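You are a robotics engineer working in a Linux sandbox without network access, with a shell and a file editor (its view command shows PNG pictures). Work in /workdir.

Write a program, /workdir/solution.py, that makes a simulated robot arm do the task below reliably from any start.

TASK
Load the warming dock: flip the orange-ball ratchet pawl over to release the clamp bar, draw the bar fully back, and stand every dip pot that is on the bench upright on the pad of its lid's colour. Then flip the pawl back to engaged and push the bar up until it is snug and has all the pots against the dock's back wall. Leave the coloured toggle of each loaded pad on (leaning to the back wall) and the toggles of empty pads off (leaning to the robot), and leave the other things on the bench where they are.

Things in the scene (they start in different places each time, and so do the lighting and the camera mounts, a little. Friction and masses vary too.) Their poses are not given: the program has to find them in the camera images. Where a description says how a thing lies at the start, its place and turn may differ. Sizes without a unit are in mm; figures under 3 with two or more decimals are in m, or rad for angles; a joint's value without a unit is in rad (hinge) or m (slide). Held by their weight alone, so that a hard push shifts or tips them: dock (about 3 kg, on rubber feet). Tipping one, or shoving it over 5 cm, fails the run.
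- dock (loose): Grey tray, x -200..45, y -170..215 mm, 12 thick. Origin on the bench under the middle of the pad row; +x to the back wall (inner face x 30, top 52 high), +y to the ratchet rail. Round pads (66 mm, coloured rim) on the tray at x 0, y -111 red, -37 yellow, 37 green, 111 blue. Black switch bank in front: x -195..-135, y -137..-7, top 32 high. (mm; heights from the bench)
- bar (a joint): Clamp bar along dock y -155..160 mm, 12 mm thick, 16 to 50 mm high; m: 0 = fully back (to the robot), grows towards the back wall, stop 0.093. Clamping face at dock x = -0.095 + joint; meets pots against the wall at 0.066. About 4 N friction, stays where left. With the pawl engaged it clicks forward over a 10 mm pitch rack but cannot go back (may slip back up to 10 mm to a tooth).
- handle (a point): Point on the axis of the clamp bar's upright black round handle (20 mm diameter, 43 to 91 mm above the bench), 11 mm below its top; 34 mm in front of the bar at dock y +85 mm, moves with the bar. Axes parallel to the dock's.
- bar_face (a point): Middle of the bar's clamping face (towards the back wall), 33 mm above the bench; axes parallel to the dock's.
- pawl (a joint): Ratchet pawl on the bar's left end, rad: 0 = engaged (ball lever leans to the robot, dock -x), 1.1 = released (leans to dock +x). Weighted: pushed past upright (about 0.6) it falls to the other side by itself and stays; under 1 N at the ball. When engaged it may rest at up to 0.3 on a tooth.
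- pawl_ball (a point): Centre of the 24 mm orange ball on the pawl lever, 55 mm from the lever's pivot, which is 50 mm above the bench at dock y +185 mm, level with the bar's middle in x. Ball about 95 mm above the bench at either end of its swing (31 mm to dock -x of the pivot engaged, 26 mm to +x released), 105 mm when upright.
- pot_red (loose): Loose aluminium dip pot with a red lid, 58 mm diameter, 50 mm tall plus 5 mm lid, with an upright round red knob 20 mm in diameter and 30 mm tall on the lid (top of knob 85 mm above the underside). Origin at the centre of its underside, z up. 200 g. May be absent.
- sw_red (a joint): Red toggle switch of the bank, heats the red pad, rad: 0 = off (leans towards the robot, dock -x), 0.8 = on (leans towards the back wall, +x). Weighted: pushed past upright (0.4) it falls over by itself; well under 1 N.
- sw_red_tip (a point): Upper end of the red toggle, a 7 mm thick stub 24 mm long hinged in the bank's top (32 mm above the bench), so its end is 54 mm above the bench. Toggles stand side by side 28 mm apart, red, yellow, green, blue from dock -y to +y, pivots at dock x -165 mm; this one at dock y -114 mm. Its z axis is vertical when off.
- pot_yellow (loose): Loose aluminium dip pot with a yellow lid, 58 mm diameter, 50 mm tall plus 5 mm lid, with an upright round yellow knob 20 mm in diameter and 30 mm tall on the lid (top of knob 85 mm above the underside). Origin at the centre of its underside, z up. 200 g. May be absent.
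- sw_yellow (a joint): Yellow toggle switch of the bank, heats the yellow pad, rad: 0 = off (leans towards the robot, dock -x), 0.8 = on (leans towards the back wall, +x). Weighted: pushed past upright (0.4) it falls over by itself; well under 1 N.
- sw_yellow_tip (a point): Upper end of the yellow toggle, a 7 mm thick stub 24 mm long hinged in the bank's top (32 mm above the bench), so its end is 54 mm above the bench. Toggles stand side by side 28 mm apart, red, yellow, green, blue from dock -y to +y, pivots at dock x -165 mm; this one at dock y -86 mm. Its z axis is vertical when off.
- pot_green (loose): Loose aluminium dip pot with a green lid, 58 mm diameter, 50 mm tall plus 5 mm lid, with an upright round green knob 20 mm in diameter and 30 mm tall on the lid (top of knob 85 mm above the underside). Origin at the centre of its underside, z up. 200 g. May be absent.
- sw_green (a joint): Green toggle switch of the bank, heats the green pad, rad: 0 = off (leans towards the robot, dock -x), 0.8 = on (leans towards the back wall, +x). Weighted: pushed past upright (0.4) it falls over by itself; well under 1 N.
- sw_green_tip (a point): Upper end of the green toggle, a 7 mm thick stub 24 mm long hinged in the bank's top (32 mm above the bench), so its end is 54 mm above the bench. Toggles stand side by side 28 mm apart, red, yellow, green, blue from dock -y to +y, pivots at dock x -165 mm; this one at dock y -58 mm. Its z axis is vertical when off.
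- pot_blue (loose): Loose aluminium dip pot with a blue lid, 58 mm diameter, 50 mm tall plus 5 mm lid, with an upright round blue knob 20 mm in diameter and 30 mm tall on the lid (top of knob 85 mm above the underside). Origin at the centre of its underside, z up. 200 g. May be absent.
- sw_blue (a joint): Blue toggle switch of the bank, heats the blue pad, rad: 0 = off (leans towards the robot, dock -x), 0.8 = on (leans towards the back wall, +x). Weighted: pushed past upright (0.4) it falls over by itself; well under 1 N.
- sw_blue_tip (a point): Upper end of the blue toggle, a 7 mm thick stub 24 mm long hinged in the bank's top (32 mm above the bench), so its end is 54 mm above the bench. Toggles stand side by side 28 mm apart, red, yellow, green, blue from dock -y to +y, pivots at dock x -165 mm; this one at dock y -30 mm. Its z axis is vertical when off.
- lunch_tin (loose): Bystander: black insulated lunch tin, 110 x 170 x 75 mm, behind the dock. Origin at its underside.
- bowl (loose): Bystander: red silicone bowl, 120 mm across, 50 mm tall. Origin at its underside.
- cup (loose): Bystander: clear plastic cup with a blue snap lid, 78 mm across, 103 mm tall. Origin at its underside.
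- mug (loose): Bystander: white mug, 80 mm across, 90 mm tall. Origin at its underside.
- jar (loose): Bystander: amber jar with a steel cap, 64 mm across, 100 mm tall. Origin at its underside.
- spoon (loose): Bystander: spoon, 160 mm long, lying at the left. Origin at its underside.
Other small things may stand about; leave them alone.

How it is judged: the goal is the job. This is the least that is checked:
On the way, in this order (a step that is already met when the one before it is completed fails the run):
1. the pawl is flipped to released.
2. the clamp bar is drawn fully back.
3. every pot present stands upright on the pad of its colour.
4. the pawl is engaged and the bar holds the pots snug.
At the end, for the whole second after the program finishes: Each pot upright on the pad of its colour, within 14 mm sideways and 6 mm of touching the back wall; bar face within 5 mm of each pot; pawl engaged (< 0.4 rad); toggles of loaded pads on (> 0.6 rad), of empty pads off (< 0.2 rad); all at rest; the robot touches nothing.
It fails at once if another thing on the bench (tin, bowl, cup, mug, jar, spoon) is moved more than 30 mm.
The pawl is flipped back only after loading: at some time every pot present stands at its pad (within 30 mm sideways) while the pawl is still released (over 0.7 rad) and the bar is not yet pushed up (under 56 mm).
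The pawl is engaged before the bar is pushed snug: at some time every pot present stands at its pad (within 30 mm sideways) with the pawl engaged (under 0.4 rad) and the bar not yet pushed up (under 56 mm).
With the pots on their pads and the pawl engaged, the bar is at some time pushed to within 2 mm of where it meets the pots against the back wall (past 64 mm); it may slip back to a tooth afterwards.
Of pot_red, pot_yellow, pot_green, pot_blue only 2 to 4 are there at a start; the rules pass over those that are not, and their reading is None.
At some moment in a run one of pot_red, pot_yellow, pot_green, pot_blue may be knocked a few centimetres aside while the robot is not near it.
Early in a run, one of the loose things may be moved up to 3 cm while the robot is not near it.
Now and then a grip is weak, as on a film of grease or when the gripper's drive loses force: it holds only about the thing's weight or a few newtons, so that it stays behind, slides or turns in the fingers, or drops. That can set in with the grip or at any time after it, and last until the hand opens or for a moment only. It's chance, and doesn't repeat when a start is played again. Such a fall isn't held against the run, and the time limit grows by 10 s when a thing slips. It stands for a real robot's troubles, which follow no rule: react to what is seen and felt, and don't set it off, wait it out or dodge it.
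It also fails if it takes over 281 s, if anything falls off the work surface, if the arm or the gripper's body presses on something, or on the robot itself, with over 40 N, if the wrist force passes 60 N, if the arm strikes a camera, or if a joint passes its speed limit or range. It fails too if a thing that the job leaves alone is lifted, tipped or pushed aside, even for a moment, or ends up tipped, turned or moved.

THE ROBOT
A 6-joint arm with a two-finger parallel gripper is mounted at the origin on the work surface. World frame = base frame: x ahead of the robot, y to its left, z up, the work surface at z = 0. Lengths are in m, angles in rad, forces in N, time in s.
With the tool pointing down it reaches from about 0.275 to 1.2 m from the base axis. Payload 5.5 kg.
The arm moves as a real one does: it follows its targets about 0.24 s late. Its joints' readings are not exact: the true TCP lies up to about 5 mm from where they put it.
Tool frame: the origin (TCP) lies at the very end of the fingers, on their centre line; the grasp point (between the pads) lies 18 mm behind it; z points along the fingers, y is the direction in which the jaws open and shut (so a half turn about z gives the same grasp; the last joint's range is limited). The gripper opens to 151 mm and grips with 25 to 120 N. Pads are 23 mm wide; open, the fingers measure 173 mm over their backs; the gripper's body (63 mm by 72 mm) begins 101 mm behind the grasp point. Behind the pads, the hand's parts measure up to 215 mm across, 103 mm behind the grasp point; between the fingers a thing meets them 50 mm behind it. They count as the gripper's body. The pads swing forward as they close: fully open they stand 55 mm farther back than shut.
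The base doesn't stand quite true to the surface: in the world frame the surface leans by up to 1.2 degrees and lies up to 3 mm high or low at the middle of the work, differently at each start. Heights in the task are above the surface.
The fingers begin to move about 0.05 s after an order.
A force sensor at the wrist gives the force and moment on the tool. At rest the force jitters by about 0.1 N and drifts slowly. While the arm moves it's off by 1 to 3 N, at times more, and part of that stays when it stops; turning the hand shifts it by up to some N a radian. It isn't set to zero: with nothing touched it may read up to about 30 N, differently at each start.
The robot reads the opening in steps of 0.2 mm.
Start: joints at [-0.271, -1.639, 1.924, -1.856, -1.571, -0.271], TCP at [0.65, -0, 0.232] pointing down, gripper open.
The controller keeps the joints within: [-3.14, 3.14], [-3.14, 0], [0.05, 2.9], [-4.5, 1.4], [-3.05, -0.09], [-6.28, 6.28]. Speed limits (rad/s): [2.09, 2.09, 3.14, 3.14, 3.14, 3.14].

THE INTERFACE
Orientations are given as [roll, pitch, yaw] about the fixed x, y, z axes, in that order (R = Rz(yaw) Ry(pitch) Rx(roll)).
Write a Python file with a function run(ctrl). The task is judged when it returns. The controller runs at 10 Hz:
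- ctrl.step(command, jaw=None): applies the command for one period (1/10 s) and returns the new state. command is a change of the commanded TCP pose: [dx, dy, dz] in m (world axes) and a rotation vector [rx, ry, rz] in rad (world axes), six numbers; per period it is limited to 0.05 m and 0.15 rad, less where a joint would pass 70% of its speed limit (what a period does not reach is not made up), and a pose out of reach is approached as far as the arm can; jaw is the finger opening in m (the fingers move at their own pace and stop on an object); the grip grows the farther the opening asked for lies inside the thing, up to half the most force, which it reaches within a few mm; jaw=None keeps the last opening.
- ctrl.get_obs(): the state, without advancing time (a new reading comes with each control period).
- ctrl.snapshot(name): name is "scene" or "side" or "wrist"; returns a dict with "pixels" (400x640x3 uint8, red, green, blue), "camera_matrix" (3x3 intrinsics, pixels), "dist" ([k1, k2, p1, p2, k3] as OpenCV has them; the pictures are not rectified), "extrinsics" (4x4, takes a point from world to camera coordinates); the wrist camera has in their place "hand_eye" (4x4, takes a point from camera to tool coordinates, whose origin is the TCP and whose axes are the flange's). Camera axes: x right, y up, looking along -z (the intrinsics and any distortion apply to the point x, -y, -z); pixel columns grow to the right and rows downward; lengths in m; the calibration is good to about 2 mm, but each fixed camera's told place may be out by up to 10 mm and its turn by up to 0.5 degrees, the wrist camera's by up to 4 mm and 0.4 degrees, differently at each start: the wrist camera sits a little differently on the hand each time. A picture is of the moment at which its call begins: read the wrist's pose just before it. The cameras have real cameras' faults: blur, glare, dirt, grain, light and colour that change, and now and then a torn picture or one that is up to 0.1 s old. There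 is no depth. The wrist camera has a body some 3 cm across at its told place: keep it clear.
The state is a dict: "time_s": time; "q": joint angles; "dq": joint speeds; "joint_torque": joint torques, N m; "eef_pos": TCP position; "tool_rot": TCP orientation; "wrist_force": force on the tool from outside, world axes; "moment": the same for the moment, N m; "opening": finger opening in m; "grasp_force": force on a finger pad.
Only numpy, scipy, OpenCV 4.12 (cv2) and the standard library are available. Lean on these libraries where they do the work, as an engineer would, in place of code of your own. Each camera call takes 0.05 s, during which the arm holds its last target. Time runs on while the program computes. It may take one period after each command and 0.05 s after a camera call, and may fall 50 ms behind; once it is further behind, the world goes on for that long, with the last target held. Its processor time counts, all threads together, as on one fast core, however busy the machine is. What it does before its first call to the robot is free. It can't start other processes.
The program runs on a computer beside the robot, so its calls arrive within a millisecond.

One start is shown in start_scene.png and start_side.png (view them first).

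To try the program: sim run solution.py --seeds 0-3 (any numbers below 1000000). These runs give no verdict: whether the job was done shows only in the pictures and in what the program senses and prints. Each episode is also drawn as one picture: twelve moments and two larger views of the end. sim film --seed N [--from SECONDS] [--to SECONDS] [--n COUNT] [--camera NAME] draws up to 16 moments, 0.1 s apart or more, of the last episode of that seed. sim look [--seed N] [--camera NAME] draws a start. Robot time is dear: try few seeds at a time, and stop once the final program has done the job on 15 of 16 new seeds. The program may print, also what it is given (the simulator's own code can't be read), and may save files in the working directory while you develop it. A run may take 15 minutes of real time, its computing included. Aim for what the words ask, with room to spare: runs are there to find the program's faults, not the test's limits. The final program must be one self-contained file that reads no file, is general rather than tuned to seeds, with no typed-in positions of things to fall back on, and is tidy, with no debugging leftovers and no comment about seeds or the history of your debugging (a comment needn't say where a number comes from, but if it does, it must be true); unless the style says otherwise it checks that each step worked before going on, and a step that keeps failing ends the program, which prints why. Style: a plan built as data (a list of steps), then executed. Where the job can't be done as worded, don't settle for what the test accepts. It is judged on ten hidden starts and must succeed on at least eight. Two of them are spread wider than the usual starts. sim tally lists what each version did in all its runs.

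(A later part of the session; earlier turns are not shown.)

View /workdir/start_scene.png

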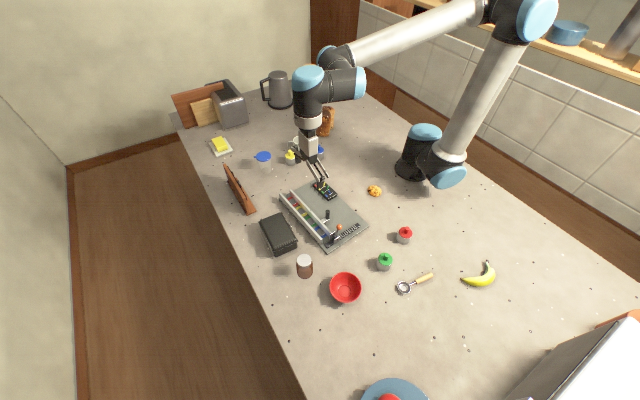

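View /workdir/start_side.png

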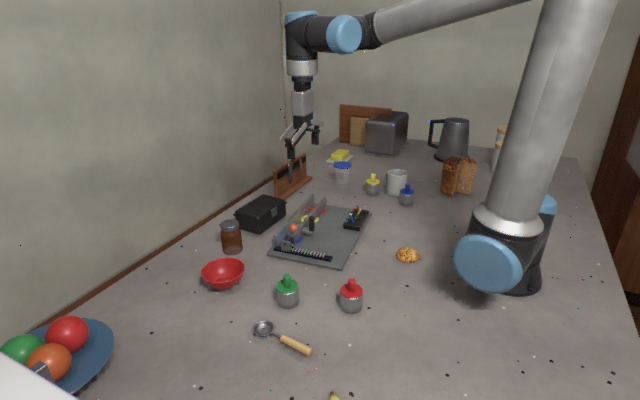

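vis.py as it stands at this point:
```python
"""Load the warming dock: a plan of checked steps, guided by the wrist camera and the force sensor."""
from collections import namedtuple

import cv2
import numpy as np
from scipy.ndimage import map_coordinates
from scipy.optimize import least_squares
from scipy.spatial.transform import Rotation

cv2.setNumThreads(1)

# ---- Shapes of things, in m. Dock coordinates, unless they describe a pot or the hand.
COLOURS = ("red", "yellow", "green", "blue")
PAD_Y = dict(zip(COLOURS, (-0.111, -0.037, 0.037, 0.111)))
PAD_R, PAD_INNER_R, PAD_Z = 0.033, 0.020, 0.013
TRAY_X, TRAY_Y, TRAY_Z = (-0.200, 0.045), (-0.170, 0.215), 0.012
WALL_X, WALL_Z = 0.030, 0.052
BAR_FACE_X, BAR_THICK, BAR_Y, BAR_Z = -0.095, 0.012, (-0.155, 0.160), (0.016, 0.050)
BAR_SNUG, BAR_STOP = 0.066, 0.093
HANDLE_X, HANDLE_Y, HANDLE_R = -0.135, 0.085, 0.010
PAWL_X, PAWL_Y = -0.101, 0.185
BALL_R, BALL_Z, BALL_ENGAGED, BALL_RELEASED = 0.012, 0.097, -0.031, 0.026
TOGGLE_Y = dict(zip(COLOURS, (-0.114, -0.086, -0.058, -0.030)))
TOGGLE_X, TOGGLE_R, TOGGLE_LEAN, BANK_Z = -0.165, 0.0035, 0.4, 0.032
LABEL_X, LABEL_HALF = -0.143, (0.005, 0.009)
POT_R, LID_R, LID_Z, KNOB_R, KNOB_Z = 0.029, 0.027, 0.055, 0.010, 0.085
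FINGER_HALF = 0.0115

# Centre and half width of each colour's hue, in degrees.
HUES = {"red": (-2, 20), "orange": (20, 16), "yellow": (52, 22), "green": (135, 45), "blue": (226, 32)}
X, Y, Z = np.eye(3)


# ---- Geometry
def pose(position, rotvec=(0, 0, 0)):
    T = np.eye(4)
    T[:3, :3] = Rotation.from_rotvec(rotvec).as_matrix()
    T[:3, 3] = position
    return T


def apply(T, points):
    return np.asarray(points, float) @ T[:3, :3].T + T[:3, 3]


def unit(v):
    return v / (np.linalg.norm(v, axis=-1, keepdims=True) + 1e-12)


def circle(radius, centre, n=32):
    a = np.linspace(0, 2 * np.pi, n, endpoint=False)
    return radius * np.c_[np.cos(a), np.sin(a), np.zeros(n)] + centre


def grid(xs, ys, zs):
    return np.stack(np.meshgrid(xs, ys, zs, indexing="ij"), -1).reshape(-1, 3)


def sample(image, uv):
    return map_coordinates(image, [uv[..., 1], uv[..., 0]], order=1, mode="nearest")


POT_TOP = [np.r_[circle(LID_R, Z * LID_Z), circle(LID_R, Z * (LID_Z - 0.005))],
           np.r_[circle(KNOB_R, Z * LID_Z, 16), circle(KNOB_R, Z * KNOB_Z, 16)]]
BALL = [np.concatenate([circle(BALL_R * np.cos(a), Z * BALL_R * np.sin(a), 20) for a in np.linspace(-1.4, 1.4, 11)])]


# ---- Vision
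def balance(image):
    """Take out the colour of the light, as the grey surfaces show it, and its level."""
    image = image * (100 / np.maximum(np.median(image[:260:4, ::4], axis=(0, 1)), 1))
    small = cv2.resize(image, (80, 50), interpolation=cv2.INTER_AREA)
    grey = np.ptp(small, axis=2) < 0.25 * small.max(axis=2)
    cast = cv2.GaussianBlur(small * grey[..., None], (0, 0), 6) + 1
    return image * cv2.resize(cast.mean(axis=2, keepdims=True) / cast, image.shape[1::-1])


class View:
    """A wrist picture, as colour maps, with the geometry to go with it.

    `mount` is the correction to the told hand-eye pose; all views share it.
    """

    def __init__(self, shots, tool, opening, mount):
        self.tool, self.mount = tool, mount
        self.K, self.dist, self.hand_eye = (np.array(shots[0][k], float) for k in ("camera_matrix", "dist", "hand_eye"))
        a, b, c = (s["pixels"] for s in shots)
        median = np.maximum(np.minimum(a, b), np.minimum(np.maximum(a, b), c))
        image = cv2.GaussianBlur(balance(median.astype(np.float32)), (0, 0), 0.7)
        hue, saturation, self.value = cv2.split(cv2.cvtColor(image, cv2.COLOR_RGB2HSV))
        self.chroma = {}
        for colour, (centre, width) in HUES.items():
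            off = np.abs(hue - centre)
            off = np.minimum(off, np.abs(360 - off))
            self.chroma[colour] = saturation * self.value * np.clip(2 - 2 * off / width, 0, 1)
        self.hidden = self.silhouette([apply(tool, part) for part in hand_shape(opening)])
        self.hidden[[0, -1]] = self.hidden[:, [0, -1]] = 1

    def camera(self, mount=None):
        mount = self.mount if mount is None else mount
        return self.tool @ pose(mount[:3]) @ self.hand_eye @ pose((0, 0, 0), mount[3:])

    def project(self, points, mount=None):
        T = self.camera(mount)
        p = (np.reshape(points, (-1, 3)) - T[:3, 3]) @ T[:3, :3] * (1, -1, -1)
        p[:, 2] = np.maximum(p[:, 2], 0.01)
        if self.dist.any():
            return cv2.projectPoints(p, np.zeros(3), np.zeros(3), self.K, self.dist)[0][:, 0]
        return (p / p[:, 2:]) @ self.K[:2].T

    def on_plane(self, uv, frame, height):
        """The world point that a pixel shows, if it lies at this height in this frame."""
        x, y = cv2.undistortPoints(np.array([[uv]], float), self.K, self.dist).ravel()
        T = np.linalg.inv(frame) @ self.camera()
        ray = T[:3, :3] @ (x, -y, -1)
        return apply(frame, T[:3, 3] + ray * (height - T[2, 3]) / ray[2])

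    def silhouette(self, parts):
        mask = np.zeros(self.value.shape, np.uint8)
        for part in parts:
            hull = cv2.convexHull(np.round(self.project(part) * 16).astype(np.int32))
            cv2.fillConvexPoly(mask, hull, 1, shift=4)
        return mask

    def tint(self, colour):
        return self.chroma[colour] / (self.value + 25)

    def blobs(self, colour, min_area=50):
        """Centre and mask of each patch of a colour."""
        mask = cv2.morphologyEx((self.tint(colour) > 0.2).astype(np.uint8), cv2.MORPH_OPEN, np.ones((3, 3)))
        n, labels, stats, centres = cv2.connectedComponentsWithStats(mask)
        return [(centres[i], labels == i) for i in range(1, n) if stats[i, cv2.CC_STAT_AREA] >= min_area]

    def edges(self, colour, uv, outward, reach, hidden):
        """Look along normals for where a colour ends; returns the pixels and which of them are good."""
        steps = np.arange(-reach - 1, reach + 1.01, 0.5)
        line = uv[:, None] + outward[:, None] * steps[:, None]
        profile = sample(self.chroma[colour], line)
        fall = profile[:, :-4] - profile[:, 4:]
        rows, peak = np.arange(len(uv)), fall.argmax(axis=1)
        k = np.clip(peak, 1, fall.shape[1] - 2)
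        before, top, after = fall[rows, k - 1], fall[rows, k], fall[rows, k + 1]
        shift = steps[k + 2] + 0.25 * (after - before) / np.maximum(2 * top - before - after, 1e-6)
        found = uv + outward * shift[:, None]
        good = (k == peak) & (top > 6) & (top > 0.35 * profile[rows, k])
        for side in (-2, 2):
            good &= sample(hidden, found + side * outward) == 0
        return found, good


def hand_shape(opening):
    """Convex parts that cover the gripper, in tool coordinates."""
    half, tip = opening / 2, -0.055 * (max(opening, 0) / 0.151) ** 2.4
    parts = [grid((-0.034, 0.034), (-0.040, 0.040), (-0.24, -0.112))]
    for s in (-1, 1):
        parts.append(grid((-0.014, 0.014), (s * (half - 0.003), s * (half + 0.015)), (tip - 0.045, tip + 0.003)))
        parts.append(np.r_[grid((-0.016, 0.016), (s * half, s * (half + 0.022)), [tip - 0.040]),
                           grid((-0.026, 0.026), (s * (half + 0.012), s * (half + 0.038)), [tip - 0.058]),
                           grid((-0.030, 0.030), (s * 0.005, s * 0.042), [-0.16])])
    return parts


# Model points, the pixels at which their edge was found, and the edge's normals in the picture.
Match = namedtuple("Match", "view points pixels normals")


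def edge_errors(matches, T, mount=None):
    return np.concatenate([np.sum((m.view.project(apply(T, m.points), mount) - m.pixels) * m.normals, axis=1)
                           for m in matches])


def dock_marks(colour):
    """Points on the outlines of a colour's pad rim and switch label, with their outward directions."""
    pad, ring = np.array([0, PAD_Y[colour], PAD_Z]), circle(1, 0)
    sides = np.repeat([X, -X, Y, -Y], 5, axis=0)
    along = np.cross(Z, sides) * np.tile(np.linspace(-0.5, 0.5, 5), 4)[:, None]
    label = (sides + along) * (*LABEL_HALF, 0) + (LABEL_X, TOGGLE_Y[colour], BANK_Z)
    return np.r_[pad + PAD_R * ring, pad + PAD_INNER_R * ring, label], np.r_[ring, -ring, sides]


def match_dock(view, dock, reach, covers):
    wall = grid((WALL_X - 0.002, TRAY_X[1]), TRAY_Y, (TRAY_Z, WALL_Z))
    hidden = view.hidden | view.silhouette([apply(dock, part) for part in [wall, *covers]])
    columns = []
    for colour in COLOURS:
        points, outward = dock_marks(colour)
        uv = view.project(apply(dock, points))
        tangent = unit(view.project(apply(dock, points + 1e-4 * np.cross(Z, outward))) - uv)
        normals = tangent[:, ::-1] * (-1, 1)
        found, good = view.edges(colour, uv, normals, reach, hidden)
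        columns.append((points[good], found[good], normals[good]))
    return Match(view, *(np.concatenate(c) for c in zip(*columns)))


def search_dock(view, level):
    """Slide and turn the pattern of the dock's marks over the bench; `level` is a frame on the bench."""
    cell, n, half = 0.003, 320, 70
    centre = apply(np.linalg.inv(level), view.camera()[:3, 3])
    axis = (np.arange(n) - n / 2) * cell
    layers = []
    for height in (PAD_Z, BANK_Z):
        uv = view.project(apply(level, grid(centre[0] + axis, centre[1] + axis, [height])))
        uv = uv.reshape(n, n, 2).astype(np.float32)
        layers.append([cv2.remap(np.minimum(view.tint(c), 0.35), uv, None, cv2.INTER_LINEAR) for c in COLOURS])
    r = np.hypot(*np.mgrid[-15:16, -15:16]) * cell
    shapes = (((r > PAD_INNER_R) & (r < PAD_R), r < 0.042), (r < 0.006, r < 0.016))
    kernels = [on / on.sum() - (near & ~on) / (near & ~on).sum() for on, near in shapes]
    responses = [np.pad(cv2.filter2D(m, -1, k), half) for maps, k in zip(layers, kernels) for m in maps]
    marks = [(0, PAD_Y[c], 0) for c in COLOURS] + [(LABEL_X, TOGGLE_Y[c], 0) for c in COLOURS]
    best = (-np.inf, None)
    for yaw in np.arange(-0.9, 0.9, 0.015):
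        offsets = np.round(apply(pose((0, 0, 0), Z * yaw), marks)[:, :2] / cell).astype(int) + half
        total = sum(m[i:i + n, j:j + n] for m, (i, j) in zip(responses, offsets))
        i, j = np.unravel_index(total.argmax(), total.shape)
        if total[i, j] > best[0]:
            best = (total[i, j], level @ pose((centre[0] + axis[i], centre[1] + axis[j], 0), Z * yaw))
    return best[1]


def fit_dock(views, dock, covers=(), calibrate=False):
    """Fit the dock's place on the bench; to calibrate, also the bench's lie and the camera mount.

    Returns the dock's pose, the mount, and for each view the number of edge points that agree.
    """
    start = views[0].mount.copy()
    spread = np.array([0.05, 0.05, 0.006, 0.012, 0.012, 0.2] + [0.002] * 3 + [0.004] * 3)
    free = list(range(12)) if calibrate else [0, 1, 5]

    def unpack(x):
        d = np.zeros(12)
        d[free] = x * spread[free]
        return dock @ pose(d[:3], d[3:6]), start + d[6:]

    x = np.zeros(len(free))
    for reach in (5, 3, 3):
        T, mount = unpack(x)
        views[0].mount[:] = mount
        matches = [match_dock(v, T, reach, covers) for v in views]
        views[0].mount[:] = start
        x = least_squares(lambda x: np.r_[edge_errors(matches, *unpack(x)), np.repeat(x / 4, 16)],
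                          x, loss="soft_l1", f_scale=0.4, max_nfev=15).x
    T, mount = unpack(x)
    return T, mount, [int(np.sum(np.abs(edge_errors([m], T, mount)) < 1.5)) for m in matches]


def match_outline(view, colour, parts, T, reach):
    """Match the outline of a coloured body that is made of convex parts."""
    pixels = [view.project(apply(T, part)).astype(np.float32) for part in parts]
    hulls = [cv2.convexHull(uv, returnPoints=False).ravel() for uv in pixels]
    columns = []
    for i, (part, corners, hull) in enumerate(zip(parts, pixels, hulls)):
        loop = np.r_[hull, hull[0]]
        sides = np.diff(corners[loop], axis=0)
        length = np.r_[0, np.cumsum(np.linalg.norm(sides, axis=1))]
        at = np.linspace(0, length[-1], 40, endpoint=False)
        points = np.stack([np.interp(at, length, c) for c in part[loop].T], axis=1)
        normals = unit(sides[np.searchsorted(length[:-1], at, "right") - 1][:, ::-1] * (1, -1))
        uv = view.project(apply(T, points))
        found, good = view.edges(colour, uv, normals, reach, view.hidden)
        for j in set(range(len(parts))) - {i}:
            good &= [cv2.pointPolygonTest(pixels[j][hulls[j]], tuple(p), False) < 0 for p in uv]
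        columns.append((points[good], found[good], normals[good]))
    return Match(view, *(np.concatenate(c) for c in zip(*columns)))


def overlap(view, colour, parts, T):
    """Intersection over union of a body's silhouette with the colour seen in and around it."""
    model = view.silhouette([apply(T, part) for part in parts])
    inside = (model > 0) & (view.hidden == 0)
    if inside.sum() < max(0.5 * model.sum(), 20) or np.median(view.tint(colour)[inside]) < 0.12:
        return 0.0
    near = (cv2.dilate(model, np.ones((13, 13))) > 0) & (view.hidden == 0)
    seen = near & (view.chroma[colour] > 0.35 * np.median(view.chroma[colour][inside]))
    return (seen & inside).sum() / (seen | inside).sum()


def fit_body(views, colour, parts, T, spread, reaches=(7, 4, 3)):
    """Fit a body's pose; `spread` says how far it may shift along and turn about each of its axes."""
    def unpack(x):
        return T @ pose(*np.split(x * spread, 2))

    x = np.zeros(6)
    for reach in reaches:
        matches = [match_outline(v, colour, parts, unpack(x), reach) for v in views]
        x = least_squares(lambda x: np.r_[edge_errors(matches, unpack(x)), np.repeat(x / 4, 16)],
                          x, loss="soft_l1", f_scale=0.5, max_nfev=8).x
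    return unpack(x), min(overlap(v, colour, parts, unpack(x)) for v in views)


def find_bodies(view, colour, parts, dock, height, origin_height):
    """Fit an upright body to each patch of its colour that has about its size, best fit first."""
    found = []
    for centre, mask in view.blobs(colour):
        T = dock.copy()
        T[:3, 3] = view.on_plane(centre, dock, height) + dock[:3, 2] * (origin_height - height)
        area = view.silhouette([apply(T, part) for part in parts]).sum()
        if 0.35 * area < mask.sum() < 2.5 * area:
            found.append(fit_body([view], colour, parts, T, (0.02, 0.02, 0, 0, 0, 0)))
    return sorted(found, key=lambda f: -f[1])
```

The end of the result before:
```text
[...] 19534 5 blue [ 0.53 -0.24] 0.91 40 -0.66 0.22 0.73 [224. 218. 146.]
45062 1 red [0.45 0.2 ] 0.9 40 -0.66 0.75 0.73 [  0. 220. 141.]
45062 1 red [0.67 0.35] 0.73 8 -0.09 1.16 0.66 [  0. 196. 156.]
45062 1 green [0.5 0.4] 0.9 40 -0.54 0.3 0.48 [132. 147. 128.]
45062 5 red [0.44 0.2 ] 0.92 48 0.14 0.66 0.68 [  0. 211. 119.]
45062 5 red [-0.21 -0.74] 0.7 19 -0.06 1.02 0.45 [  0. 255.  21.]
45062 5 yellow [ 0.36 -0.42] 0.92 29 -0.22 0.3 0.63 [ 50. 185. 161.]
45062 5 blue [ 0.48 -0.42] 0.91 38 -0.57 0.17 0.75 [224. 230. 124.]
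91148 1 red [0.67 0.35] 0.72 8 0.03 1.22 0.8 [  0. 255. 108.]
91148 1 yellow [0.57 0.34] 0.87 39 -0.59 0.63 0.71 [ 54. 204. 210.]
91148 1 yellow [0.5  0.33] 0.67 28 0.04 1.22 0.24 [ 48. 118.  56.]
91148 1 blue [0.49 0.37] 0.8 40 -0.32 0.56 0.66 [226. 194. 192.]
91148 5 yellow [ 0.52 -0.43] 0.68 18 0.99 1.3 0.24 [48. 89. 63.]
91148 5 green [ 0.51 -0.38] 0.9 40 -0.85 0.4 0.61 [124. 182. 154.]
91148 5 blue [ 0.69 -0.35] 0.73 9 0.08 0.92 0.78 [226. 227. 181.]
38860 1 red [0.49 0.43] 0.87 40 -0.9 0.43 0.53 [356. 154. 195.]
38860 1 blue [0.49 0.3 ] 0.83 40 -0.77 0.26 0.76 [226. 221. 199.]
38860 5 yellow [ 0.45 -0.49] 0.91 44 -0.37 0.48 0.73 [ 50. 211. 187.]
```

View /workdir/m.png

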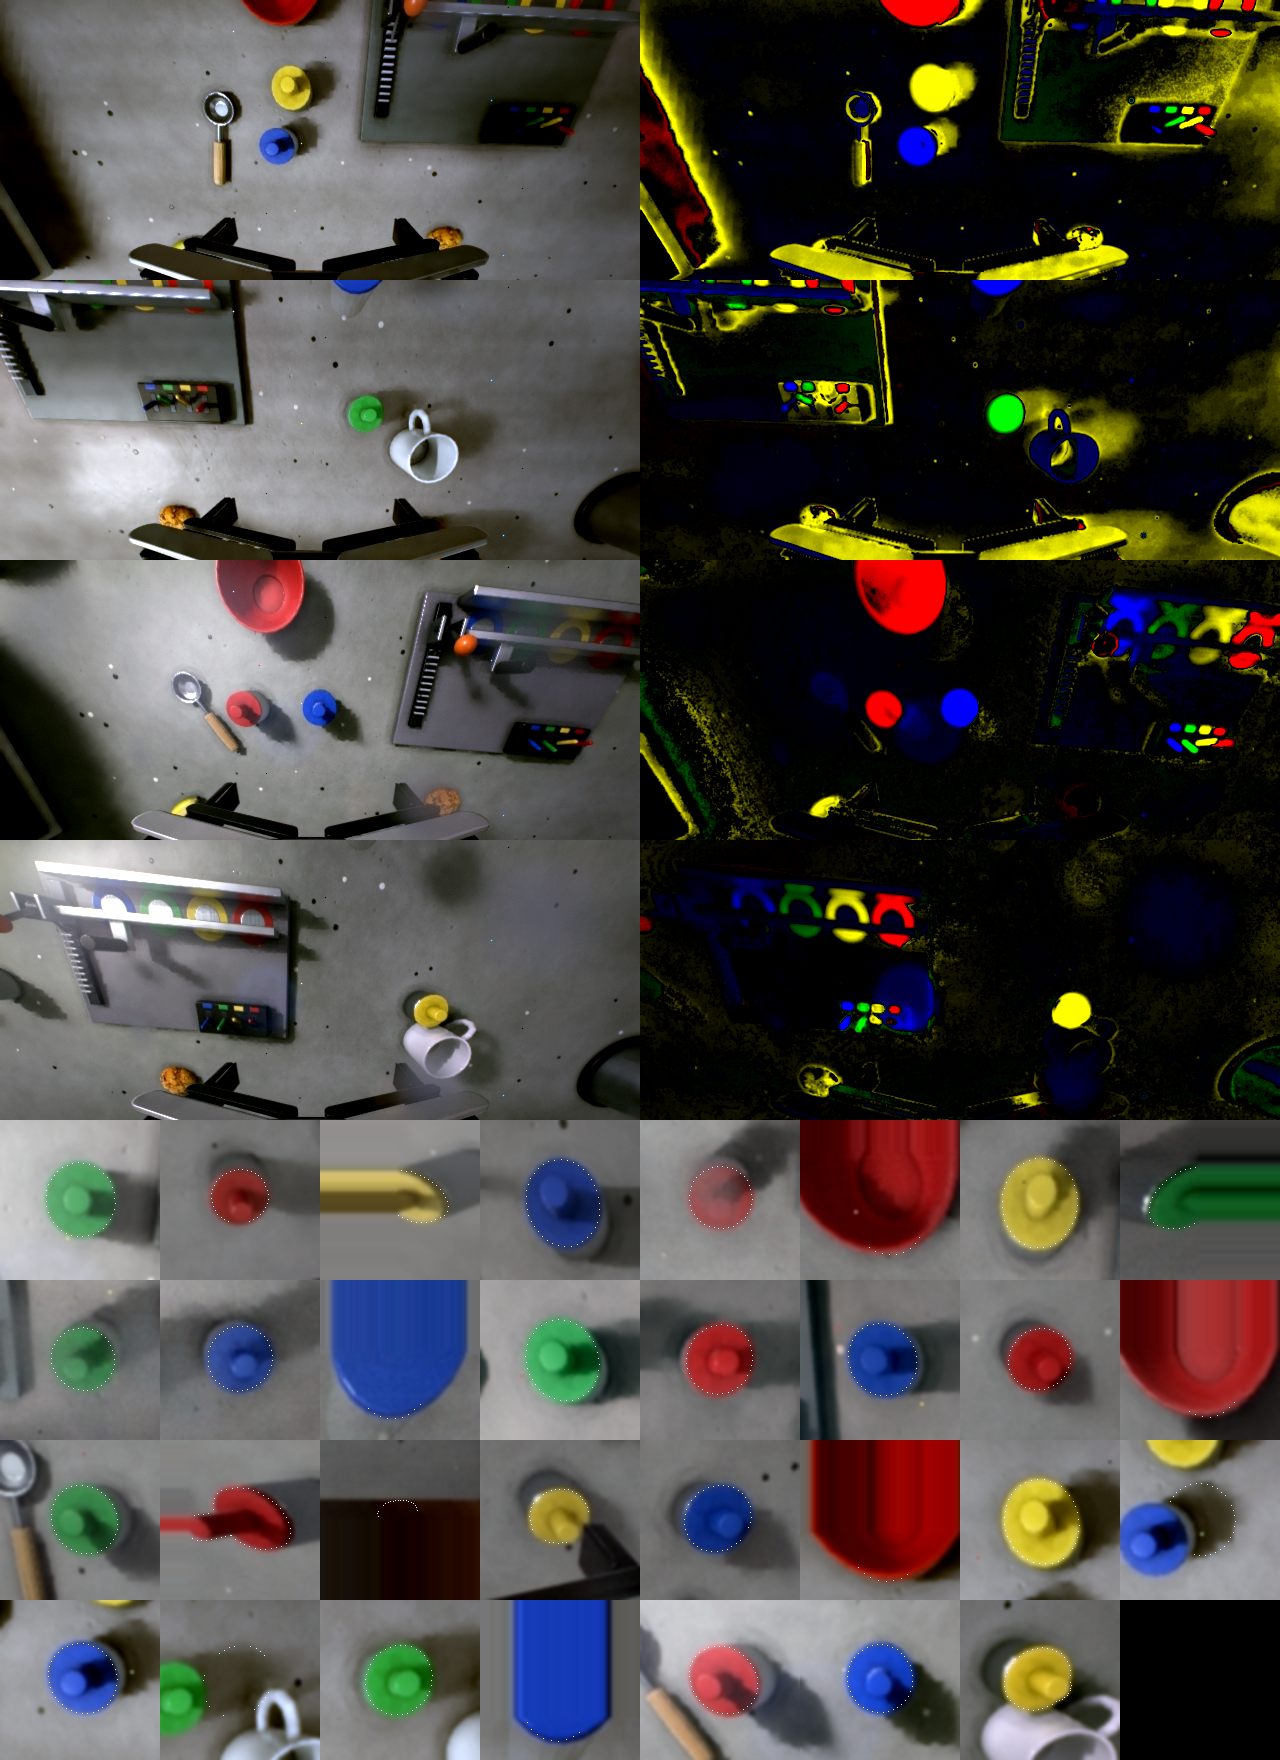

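```bash
cd /workdir; python3 - <<'E'
s=open('vis.py').read()
s=s.replace("0.029, 0.027, 0.055","0.029, 0.028, 0.055")
s=s.replace("from collections import namedtuple","from collections import Counter, namedtuple")
s=s.replace("(self.value + 25)","(self.value + 80)").replace("np.minimum(view.tint(c), 0.35)","np.minimum(view.tint(c), 0.25)")
a=s.index("    def blobs"); b=s.index("    def edges")
s=s[:a]+'''    def patches(self, colour):
        """Centre and area of each patch of a colour, at several strengths of the colour."""
        tint = self.tint(colour) * (self.hidden == 0)
        for level in (0.2, 0.32, 0.11):
            mask = cv2.morphologyEx((tint > level).astype(np.uint8), cv2.MORPH_OPEN, np.ones((3, 3)))
            _, _, stats, centres = cv2.connectedComponentsWithStats(mask)
            yield from ((c, area) for c, area in zip(centres[1:], stats[1:, cv2.CC_STAT_AREA]) if area > 50)

'''+s[b:]
s=s.replace('''    def edges(self, colour, uv, outward, reach, hidden):
        """Look along normals for where a colour ends; returns the pixels and which of them are good."""''','''    def edges(self, colour, uv, outward, reach, hidden):
        """Look along normals for where a colour ends: the pixels, which were found, which were in sight."""''')
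s=s.replace('''        found = uv + outward * shift[:, None]
        good = (k == peak) & (top > 6) & (top > 0.35 * profile[rows, k])
        for side in (-2, 2):
            good &= sample(hidden, found + side * outward) == 0
        return found, good
''','''        in_sight = (sample(hidden, uv - 2 * outward) == 0) & (sample(hidden, uv + 2 * outward) == 0)
        found = in_sight & (k == peak) & (top > 5) & (top > 0.3 * profile[rows, k])
        return uv + outward * shift[:, None], found, in_sight
''')
a=s.index("# Model points, the pixels"); b=s.index("def dock_marks")
s=s[:a]+'''class Match:
    """Points on a model's outline, paired with the colour edges found for them in a view."""

    def __init__(self, view, groups):
        points, normals, pixels, found, in_sight = (np.concatenate(column) for column in zip(*groups))
        self.view, self.expected = view, in_sight.sum()
        self.points, self.normals, self.pixels = points[found], normals[found], pixels[found]

    def errors(self, T, mount=None):
        return np.sum((self.view.project(apply(T, self.points), mount) - self.pixels) * self.normals, axis=1)

    def agreement(self, T, mount=None):
        """The share of the outline in sight that lies on an edge."""
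        return np.sum(np.abs(self.errors(T, mount)) < 1.5) / max(self.expected, 25)


def robust_fit(errors, x):
    """Least squares on pixel errors; x is scaled to its expected spread and drawn weakly to zero."""
    return least_squares(lambda x: np.concatenate([*errors(x), np.repeat(x / 4, 16)]),
                         x, loss="soft_l1", f_scale=0.5, max_nfev=12).x


'''+s[b:]
a=s.index("    columns = []\n    for colour in COLOURS"); b=s.index("def search_dock")
s=s[:a]+'''    groups = []
    for colour in COLOURS:
        points, outward = dock_marks(colour)
        uv = view.project(apply(dock, points))
        tangents = unit(view.project(apply(dock, points + 1e-4 * np.cross(Z, outward))) - uv)
        normals = tangents[:, ::-1] * (-1, 1)
        groups.append((points, normals, *view.edges(colour, uv, normals, reach, hidden)))
    return Match(view, groups)


'''+s[b:]
s=s.replace("and for each view the number of edge points that agree.","and the agreement of the worst view.")
a=s.index("        x = least_squares(lambda x: np.r_[edge_errors(matches, *unpack")
s=s[:a]+'''        x = robust_fit(lambda x: [m.errors(*unpack(x)) for m in matches], x)
    return *unpack(x), min(m.agreement(*unpack(x)) for m in matches)


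def hidden_pixels(view, body, T):
    """What the hand hides and, where a pot's lid faces away, what the pot's own can hides."""
    if body is POT_TOP and apply(np.linalg.inv(T), view.camera()[:3, 3])[2] < LID_Z:
        return view.hidden | view.silhouette([apply(T, POT_CAN)])
    return view.hidden


def match_outline(view, colour, body, T, reach):
    """Match the outline of a coloured body, given as a list of convex parts."""
    pixels = [view.project(apply(T, part)).astype(np.float32) for part in body]
    hulls = [cv2.convexHull(uv, returnPoints=False).ravel() for uv in pixels]
    hidden, groups = hidden_pixels(view, body, T), []
    for i, (part, corners, hull) in enumerate(zip(body, pixels, hulls)):
        loop = np.r_[hull, hull[0]]
        sides = np.diff(corners[loop], axis=0)
        length = np.r_[0, np.cumsum(np.linalg.norm(sides, axis=1))]
        at = np.linspace(0, length[-1], 40, endpoint=False)
        points = np.stack([np.interp(at, length, c) for c in part[loop].T], axis=1)
        normals = unit(sides[np.searchsorted(length[:-1], at, "right") - 1][:, ::-1] * (1, -1))
        uv = view.project(apply(T, points))
        outer = np.ones(len(uv), bool)
        for j in set(range(len(body))) - {i}:
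            outer &= [cv2.pointPolygonTest(pixels[j][hulls[j]], tuple(p), False) < 0 for p in uv]
        groups.append((points[outer], normals[outer], *view.edges(colour, uv[outer], normals[outer], reach, hidden)))
    return Match(view, groups)


def overlap(view, colour, body, T):
    """Intersection over union of a body's silhouette with the colour seen in and around it."""
    model, in_sight = view.silhouette([apply(T, part) for part in body]), hidden_pixels(view, body, T) == 0
    inside = (model > 0) & in_sight
    if inside.sum() < 40 or np.median(view.chroma[colour][inside]) < 15:
        return 0.0
    near = (cv2.dilate(model, np.ones((9, 9))) > 0) & in_sight
    seen = near & (view.chroma[colour] > 0.35 * np.median(view.chroma[colour][inside]))
    return (seen & inside).sum() / (seen | inside).sum()


Fit = namedtuple("Fit", "pose score")


def fit_body(views, colour, body, T, spread, reaches=(7, 4, 3)):
    """Fit a body's pose; `spread` says how far it may shift along and turn about each of its axes."""
    def unpack(x):
        return T @ pose(*np.split(x * spread, 2))

    x = np.zeros(6)
    for reach in reaches:
        matches = [match_outline(v, colour, body, unpack(x), reach) for v in views]
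        x = robust_fit(lambda x: [m.errors(unpack(x)) for m in matches], x)
    T = unpack(x)
    return Fit(T, np.mean([(m.agreement(T) + overlap(m.view, colour, body, T)) / 2 for m in matches]))


def find_bodies(view, colour, body, dock, height, origin_height):
    """Fit an upright body to each patch of its colour that has about its size, best fit first."""
    fits, tried = [], []
    for centre, area in view.patches(colour):
        T = dock.copy()
        T[:3, 3] = view.on_plane(centre, dock, height) + dock[:3, 2] * (origin_height - height)
        is_new = all(np.linalg.norm(centre - other) > 3 for other in tried)
        if is_new and 0.4 * area < view.silhouette([apply(T, part) for part in body]).sum() < 3 * area:
            tried.append(centre)
            fits.append(fit_body([view], colour, body, T, (0.02, 0.02, 0, 0, 0, 0)))
    return sorted(fits, key=lambda fit: -fit.score)


def toggle_lean(view, dock, colour):
    """From -1 for a toggle that is plainly off to 1 for one that is plainly on."""
    strength = []
    for lean in (-TOGGLE_LEAN, TOGGLE_LEAN):
        stub = dock @ pose((TOGGLE_X, TOGGLE_Y[colour], BANK_Z), Y * lean)
        uv = view.project(apply(stub, grid([0], (-0.001, 0, 0.001), (0.018, 0.021, 0.024))))
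        strength.append(sample(view.chroma[colour], uv).mean())
    return (strength[1] - strength[0]) / (sum(strength) + 10)
'''
s=s.replace("BALL = [np.con","POT_CAN = np.r_[circle(POT_R, 0), circle(POT_R, Z * (LID_Z - 0.005))]\nBALL = [np.con")
open('vis.py','w').write(s)
E
cat > rest.py <<'E'


# ---- Motion
class Setback(Exception):
    """An attempt went wrong, and the step may be tried again."""


class Failure(Exception):
    """The job cannot go on."""


def hand_down(yaw=0.0):
    return Rotation.from_euler("xyz", (np.pi, 0, yaw))


class Arm:
    """Straight, force-watched moves of the TCP in world coordinates."""

    def __init__(self, ctrl):
        self.ctrl, self.state = ctrl, ctrl.get_obs()
        self.target, self.target_turn = self.position, self.turn
        self.jaw = None

    @property
    def position(self):
        return np.array(self.state["eef_pos"])

    @property
    def turn(self):
        return Rotation.from_euler("xyz", self.state["tool_rot"])

    @property
    def force(self):
        return np.array(self.state["wrist_force"])

    @property
    def opening(self):
        return self.state["opening"]

    def step(self, target=None, turn=None):
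        target = self.target if target is None else target
        turn = self.target_turn if turn is None else turn
        command = np.r_[target - self.target, (turn * self.target_turn.inv()).as_rotvec()]
        self.state = self.ctrl.step(command, self.jaw)
        self.target, self.target_turn = target, turn

    def settle(self, still=0.0002):
        for _ in range(20):
            position, turn = self.position, self.turn
            self.step()
            if np.linalg.norm(self.position - position) + 0.2 * (self.turn * turn.inv()).magnitude() < still:
                return

    def set_jaw(self, opening):
        self.jaw = opening
        self.step()
        for _ in range(20):
            before = self.opening
            self.step()
            if abs(self.opening - before) < 0.0005:
                return

    def move(self, goal, turn=None, speed=0.3, stop=True, limit=22.0):
        """Go through free space; meeting something makes the arm back off, and is a setback."""
        start, start_turn, rest = self.target, self.target_turn, self.force
        swing = np.zeros(3) if turn is None else (turn * start_turn.inv()).as_rotvec()
        n = int(10 * max(np.linalg.norm(goal - start) / speed, np.linalg.norm(swing) / 1.3)) + 1
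        shares = np.cumsum(np.convolve(np.ones(n), np.ones(3))) / (3 * n)
        trail = [self.position] * 2
        for share in np.r_[shares, [1, 1] if stop else []]:
            self.step(start + share * (goal - start), Rotation.from_rotvec(share * swing) * start_turn)
            if np.linalg.norm(self.force - rest) > limit:
                self.back_off(trail[-2])
                raise Setback("the hand met something on its way")
            trail.append(self.position)
        if stop:
            self.settle()

    def back_off(self, position):
        while np.linalg.norm(position - self.target) > 1e-6:
            way = position - self.target
            self.step(self.target + unit(way) * min(np.linalg.norm(way), 0.045))
        self.settle()
        self.target, self.target_turn = self.position, self.turn

    def press(self, goal, speed, limit, rest=None):
        """Creep to the goal; if something resists with `limit` first, stop there and return True."""
        start, rest = self.target, self.force if rest is None else rest
        n = int(10 * np.linalg.norm(goal - start) / speed) + 1
        for i in range(1, n + 5):
            self.step(start + min(i / n, 1) * (goal - start))
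            if (rest - self.force) @ unit(goal - start) > limit:
                self.step(self.position)
                return True
        return False


# ---- The job
CLEAR_Z = 0.135      # the fingertips pass over everything near the dock
GRIP_Z = LID_Z + 0.005
CARRY_Z = GRIP_Z + 0.125
KNOB_JAW = 0.040
PLACE_X = WALL_X - POT_R - 0.0025
GOOD_FIT = 0.72


class Job:
    """What is known of the scene, and the actions and checks of which plans are made.

    Places are in dock coordinates unless they are said to be in the world's.
    """

    def __init__(self, ctrl):
        self.ctrl, self.arm = ctrl, Arm(ctrl)
        self.mount = np.zeros(6)
        self.dock = np.eye(4)
        self.bar = None        # the bar's joint value, as last seen or felt
        self.pots = {}         # colour: world position at which it was last seen or let go
        self.fresh = None      # a view of the dock, if nothing was done since

    # -- moving and looking
    def world(self, place):
        return apply(self.dock, place)

    def local(self, point):
        return apply(np.linalg.inv(self.dock), point)

    @property
    def hand(self):
        return self.local(self.arm.position)

    def go(self, place, turn=None, **how):
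        self.fresh = None
        turn = None if turn is None else Rotation.from_matrix(self.dock[:3, :3]) * turn
        self.arm.move(self.world(place), turn, **how)

    def press(self, place, speed, limit, rest=None):
        self.fresh = None
        return self.arm.press(self.world(place), speed, limit, rest)

    def rise(self, height=CLEAR_Z):
        x, y, z = self.local(self.arm.target)
        if z < height - 0.01:
            self.go((x, y, height), speed=0.25, stop=False, limit=40)
            self.arm.step()

    def hover(self, place, yaw=0.0, height=CLEAR_Z, stop=False):
        self.rise()
        self.go((place[0], place[1], height), hand_down(yaw), stop=stop)
        if not stop:
            self.arm.settle(still=0.003)

    def shoot(self):
        state = self.ctrl.get_obs()
        tool = pose(state["eef_pos"], Rotation.from_euler("xyz", state["tool_rot"]).as_rotvec())
        return View([self.ctrl.snapshot("wrist") for _ in range(3)], tool, state["opening"], self.mount)

    def look(self, place, yaw=0.0, height=CLEAR_Z):
        """Take a view with the camera about straight above a place."""
        tcp = self.world((place[0] - 0.094 * np.cos(yaw), place[1] - 0.094 * np.sin(yaw), height))
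        tcp[:2] *= max(1, 0.33 / np.linalg.norm(tcp[:2]))
        self.hover(self.local(tcp), yaw, height, stop=True)
        return self.shoot()

    # -- finding things
    def covers(self):
        """The bar and the pots, as far as they are known: they may hide the dock's marks."""
        parts = [np.r_[POT_CAN, POT_TOP[1]] + self.local(p) for p in self.pots.values()]
        if self.bar is not None:
            parts.append(grid(BAR_FACE_X + self.bar + np.array([-BAR_THICK - 0.003, 0.003]), BAR_Y, BAR_Z))
        return parts

    def track_dock(self, view):
        """Update the dock's place, which is loose; False if the view does not show it well."""
        dock, _, agreement = fit_dock([view], self.dock, self.covers())
        if agreement < 0.7:
            afresh = fit_dock([view], search_dock(view, self.dock), self.covers())
            dock, _, agreement = max((dock, None, agreement), afresh, key=lambda fit: fit[2])
        LOG('dock', agreement, self.local(dock[:3, 3]) * 1e3)
        if agreement > 0.4:
            self.dock = dock
        return agreement > 0.4

    def overview(self):
        """An up-to-date view of the whole dock."""
        for y in (0.02, -0.05, 0.08):
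            if self.fresh is None:
                view = self.look((-0.09, y))
                self.fresh = view if self.track_dock(view) else None
        if self.fresh is None:
            raise Setback("the dock cannot be made out")
        return self.fresh

    def find_dock(self):
        self.arm.jaw = 0.0
        start = self.arm.position
        for back, aside in ((0.17, 0), (0.10, 0.12), (0.22, -0.12)):
            self.arm.move(start + (-back, aside, 0))
            if self.track_dock(self.shoot()):
                return
        raise Failure("the dock is not in sight")

    def calibrate(self):
        """Views with the hand turned tell the camera's mount from the dock's pose; a touch gives height."""
        self.bar = self.ball()[0] - BALL_ENGAGED - PAWL_X
        views = [self.overview(), self.look((-0.06, 0.0), np.pi / 2), self.look((-0.06, -0.17), 0, 0.17),
                 self.look((-0.06, 0.0), -np.pi / 2), self.look((-0.06, 0.17), 0, 0.17)]
        dock, mount, agreement = fit_dock(views, self.dock, self.covers(), calibrate=True)
        LOG('cal', agreement, dock[:3, 3] * 1e3, np.degrees(Rotation.from_matrix(dock[:3, :3]).as_rotvec()), mount * 1e3)
        if agreement < 0.5:
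            raise Setback("the views of the dock disagree")
        self.dock, self.mount[:] = dock, mount
        spot = np.array([-0.165, 0.03, TRAY_Z])
        self.overview()
        self.hover(spot)
        self.go(spot + 0.012 * Z, speed=0.2)
        if not self.press(spot - 0.012 * Z, 0.01, 3):
            raise Setback("the tray is not where it was seen")
        error = self.hand[2] - TRAY_Z
        LOG('touch', error * 1e3)
        self.dock = self.dock @ pose(Z * error)
        self.mount[2] -= error
        self.calibrated = True

    def ball(self):
        view = self.overview()
        for y in (PAWL_Y - 0.04, PAWL_Y + 0.04, None):
            for fit in find_bodies(view, "orange", BALL, self.dock, BALL_Z, BALL_Z):
                place = self.local(fit.pose[:3, 3])
                if fit.score > 0.55 and abs(place[1] - PAWL_Y) < 0.015 and -0.15 < place[0] < 0.035:
                    LOG('ball', place * 1e3, fit.score)
                    return place
            if y is not None:
                view = self.look((-0.09, y))
        raise Setback("the pawl's ball cannot be made out")

    def survey(self):
        """Look the bench over on both sides of the dock; returns likely world places for each colour."""
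        spots = ((-0.02, 0.36), (-0.24, 0.40), (-0.20, 0.0), (-0.24, -0.36), (-0.02, -0.34))
        views = [self.look(spot, height=0.2) for spot in spots]
        likely = {}
        for colour in COLOURS:
            fits = [f for v in views for f in find_bodies(v, colour, POT_TOP, self.dock, LID_Z, 0)]
            likely[colour] = sorted((f for f in fits if 0.28 < np.linalg.norm(f.pose[:2, 3]) < 1.1), key=lambda f: -f.score)
            LOG(colour, [((self.local(f.pose[:3, 3])[:2] * 1e3).round().tolist(), round(float(f.score), 2)) for f in likely[colour][:6]])
        return likely

    def inspect(self, colour, point):
        """Look from two sides for a pot near a world point; returns its world pose, or None."""
        place = self.local(point)
        views = [self.look(place + (-0.02, side, 0)) for side in (0.06, -0.06)]
        guesses = [f.pose for v in views for f in find_bodies(v, colour, POT_TOP, self.dock, LID_Z + 0.006, 0.006)
                   if np.linalg.norm(f.pose[:2, 3] - point[:2]) < 0.2]
        fits = [fit_body(views, colour, POT_TOP, T, (0.02, 0.02, 0.02, 0, 0, 0)) for T in guesses]
        best = max(fits, key=lambda fit: fit.score, default=Fit(None, 0))
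        LOG('inspect', colour, best.score, None if best.pose is None else self.local(best.pose[:3, 3]) * 1e3)
        return best.pose if best.score > GOOD_FIT else None

    def find_pots(self):
        self.pots = {c: fits[0].pose[:3, 3] for c, fits in self.survey().items() if fits and fits[0].score > 0.8}

    # -- the pawl, the bar and the toggles, all worked with the shut fingers
    def reach_down(self, place):
        self.rise()
        self.arm.jaw = 0.0
        self.hover(place)
        self.go(place, speed=0.15, limit=12)

    def pawl_is(self, released):
        return (self.ball()[0] > PAWL_X + self.bar) == released

    def flip_pawl(self, released):
        way, x = (1 if released else -1), self.ball()[0]
        gap = way * (BALL_R + FINGER_HALF)
        self.reach_down((x - gap - way * 0.010, PAWL_Y, BALL_Z - 0.010))
        self.press((x - gap + way * 0.042, PAWL_Y, BALL_Z - 0.010), 0.04, 6)
        self.go(self.hand - way * 0.004 * X, stop=False)

    def bar_is_back(self):
        return self.bar < 0.003 and abs(self.ball()[0] - PAWL_X - BALL_RELEASED) < 0.004

    def draw_bar(self):
        behind = np.array([HANDLE_X + HANDLE_R + FINGER_HALF, HANDLE_Y, 0.062])
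        self.reach_down(behind + X * (self.bar + 0.014))
        rest = self.arm.force
        if not self.press(behind + 0.010 * X, 0.05, 14, rest):
            self.press(behind - 0.010 * X, 0.008, 10, rest)
        self.bar = self.hand[0] - behind[0]
        LOG('bar', self.bar * 1e3)
        self.go(self.hand + 0.005 * X, stop=False)

    def bar_is_snug(self):
        return self.bar > BAR_SNUG - 0.0015

    def push_bar(self):
        before = np.array([HANDLE_X - HANDLE_R - FINGER_HALF, HANDLE_Y, 0.058])
        self.reach_down(before + X * (self.bar - 0.016))
        rest = self.arm.force
        if not self.press(before + (BAR_SNUG - 0.010) * X, 0.04, 18, rest):
            self.press(before + (BAR_SNUG + 0.008) * X, 0.008, 18, rest)
        self.bar = self.hand[0] - before[0]
        LOG('bar', self.bar * 1e3)
        self.go(self.hand - 0.006 * X, stop=False)

    def toggle_is(self, colour, on):
        lean = toggle_lean(self.overview(), self.dock, colour)
        LOG('toggle', colour, lean)
        return lean > 0.25 if on else lean < -0.25

    def flip_toggle(self, colour, on):
        """Push the stub upright, then follow it over on a rising line that cannot jam it."""
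        way = 1 if on else -1
        upright = np.array([TOGGLE_X - way * (TOGGLE_R + FINGER_HALF), TOGGLE_Y[colour], BANK_Z + 0.014])
        self.reach_down(upright - way * 0.016 * X)
        if not self.press(upright + way * 0.002 * X, 0.03, 6):
            self.press(upright + (way * 0.009, 0, 0.014), 0.04, 6)

    # -- the pots
    def pot_offset(self, colour):
        """How far a pot that stands upright at its pad is from the pad's centre, else None."""
        view, pad = self.overview(), np.array([0, PAD_Y[colour], PAD_Z])
        fit = fit_body([view], colour, POT_TOP, self.dock @ pose(pad), (0.02, 0.02, 0, 0, 0, 0))
        LOG('pot', colour, (self.local(fit.pose[:3, 3]) - pad) * 1e3, fit.score)
        return self.local(fit.pose[:3, 3]) - pad if fit.score > GOOD_FIT else None

    def pot_is_loaded(self, colour):
        if np.linalg.norm(self.local(self.pots[colour])[:2] - (0, PAD_Y[colour])) > 0.03:
            return False
        offset = self.pot_offset(colour)
        return offset is not None and abs(offset[1]) < 0.006 and WALL_X - POT_R - offset[0] < 0.005

    def load_pot(self, colour):
        self.arm.jaw = KNOB_JAW
        T = self.inspect(colour, self.pots[colour])
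        if T is None:
            raise Setback("pot not found")
        source = self.local(T[:3, 3])
        self.pots[colour] = T[:3, 3]
        self.hover(source)
        self.go(source + Z * (KNOB_Z + 0.008), speed=0.2)
        self.press(source + Z * GRIP_Z, 0.05, 6)
        self.arm.set_jaw(0.0)
        LOG('grip', self.arm.opening, self.arm.state['grasp_force'])
        self.rise(CARRY_Z)
        pad = np.array([PLACE_X, PAD_Y[colour], PAD_Z + GRIP_Z])
        self.hover(pad - 0.012 * X, height=CARRY_Z)
        self.go(pad + (-0.012, 0, 0.02), speed=0.15, stop=False)
        self.go(pad + 0.006 * Z, speed=0.05)
        self.press(pad - 0.008 * Z, 0.015, 3.5)
        LOG('landed', (self.hand - pad) * 1e3, self.arm.opening)
        self.pots[colour] = self.world(pad - Z * GRIP_Z)
        self.arm.set_jaw(KNOB_JAW)


def run(ctrl):
    job = Job(ctrl)
    job.find_dock()
    job.calibrate()
    job.find_pots()
    job.flip_pawl(True); LOG(job.pawl_is(True))
    job.draw_bar(); LOG(job.bar_is_back(), job.ball())
    for c in job.pots:
        job.load_pot(c); LOG(job.pot_is_loaded(c))
    job.flip_pawl(False); LOG(job.pawl_is(False))
    job.push_bar(); job.ball(); [job.pot_offset(c) for c in job.pots]
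    for c in COLOURS:
        if not job.toggle_is(c, c in job.pots):
            job.flip_toggle(c, c in job.pots); job.toggle_is(c, c in job.pots)
E
cat > devtail.py <<'E'


import pickle as _pk, traceback as _tb
np.set_printoptions(precision=1,suppress=True,linewidth=170)
_G={'trace':[],'views':[],'log':[]}
def LOG(*a):
    t=_G['ctrl'].get_obs()['time_s'] if 'ctrl' in _G else 0
    s=' '.join(f'{x:.3g}' if isinstance(x,float) else str(x) for x in a)
    if s not in [l[1] for l in _G['log'][-6:]]: print(f'{t:6.1f}',s)
    _G['log'].append((t,s))
_run=run
_vi=View.__init__
def _vinit(self,shots,tool,opening,mount):
    _vi(self,shots,tool,opening,mount)
    if 'ctrl' in _G:
        a,b,c=(s['pixels'] for s in shots); m=np.maximum(np.minimum(a,b),np.minimum(np.maximum(a,b),c))
        _G['views'].append(dict(t=_G['ctrl'].get_obs()['time_s'],shot={**shots[0],'pixels':m},tool=tool,opening=opening,mount=mount.copy(),dock=_G['job'].dock.copy()))
View.__init__=_vinit
_st=Arm.step
def _step(self,*a,**k):
    _st(self,*a,**k); s=self.state
    _G['trace'].append(np.r_[s['time_s'],_G['job'].local(self.target)*1e3,_G['job'].hand*1e3,self.force,s['opening']*1e3,s['grasp_force']])
Arm.step=_step
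_ji=Job.__init__
def _jinit(self,c): _ji(self,c); _G['job']=self
Job.__init__=_jinit
def run(ctrl):
    _G['ctrl']=ctrl; key=int(abs(ctrl.get_obs()['wrist_force'][0])*1e4); print('key',key)
    try: _run(ctrl)
    except Exception: print(_tb.format_exc())
    finally: _pk.dump({k:_G[k] for k in ('trace','views','log')},open(f'data/r_{key}.pkl','wb'))
E
cat vis.py rest.py devtail.py > dev.py; time sim run dev.py --seeds 1-2
```

```text
seed 1: stopped at 18.97 s: the force at the wrist passed 60 N (18.97 s, 0.33 s of it while the program computed)
  peaks (forces smoothed over 0.04 s; joint_speed as a share of its limit): {'wrist_N': 60.4, 'joint_speed': 0.52}
  printed:
    key 10264
       1.9 dock 0.76 [614.4 124.3   0. ]
       3.7 dock 0.708 [-1.   0.8  0. ]
       3.8 ball [-46.9 186.1  97. ] 0.875
      13.6 cal 0.886 [615.3 122.9  -3.6] [0.4 1.2 5.3] [ 0.8  1.  -0.4  2.2 -3.4 -0. ]
      15.4 dock 0.925 [ 0.5 -0.2  0. ]
seed 2: ran (21.06 s, 0.41 s of it while the program computed)
  peaks (forces smoothed over 0.04 s; joint_speed as a share of its limit): {'wrist_N': 48.87, 'joint_speed': 0.51}
  printed:
    key 2728
       2.0 dock 0.818 [669.   20.4   0. ]
       3.5 dock 0.789 [-0.8  1.1  0. ]
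       3.6 ball [-40.7 187.1  97. ] 0.927
      13.6 cal 0.893 [671.4  24.4  -3.8] [ 1.3 -0.1 -4.4] [ 2.3 -2.  -0.4  0.8 -0.9  7.6]
      15.4 dock 0.972 [ 0.3 -0.1  0. ]
      18.8 touch 2.15
    Traceback (most recent call last):
      File "/workdir/dev.py", line 728, in run
        try: _run(ctrl)
             ~~~~^^^^^^
      File "/workdir/dev.py", line 690, in run
        job.find_pots()
        ~~~~~~~~~~~~~^^
      File "/workdir/dev.py", line 591, in find_pots
        self.pots = {c: fits[0].pose[:3, 3] for c, fits in self.survey().items() if fits and fits[0].score > 0.8}
                                                           ~~~~~~~~~~~^^
      File "/workdir/dev.py", line 571, in survey
        views = [self.look(spot, height=0.2) for spot in spots]
                 ~~~~~~~~~^^^^^^^^^^^^^^^^^^
      File "/workdir/dev.py", line 493, in look
        self.hover(self.local(tcp), yaw, height, stop=True)
        ~~~~~~~~~~^^^^^^^^^^^^^^^^^^^^^^^^^^^^^^^^^^^^^^^^^
      File "/workdir/dev.py", line 479, in hover
        self.rise()
        ~~~~~~~~~^^
      File "/workdir/dev.py", line 475, in rise
        self.go((x, y, height), speed=0.25, stop=False, limit=40)
        ~~~~~~~^^^^^^^^^^^^^^^^^^^^^^^^^^^^^^^^^^^^^^^^^^^^^^^^^^
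      File "/workdir/dev.py", line 466, in go
        self.arm.move(self.world(place), turn, **how)
        ~~~~~~~~~~~~~^^^^^^^^^^^^^^^^^^^^^^^^^^^^^^^^
      File "/workdir/dev.py", line 405, in move
        raise Setback("the hand met something on its way")
    program.Setback: the hand met something on its way
seed 1 drawn, picture: /workdir/pics/film_10_1.png
seed 2 drawn, picture: /workdir/pics/film_10_2.png
2 run

real	0m42.106s
user	0m0.038s
sys	0m0.004s
```

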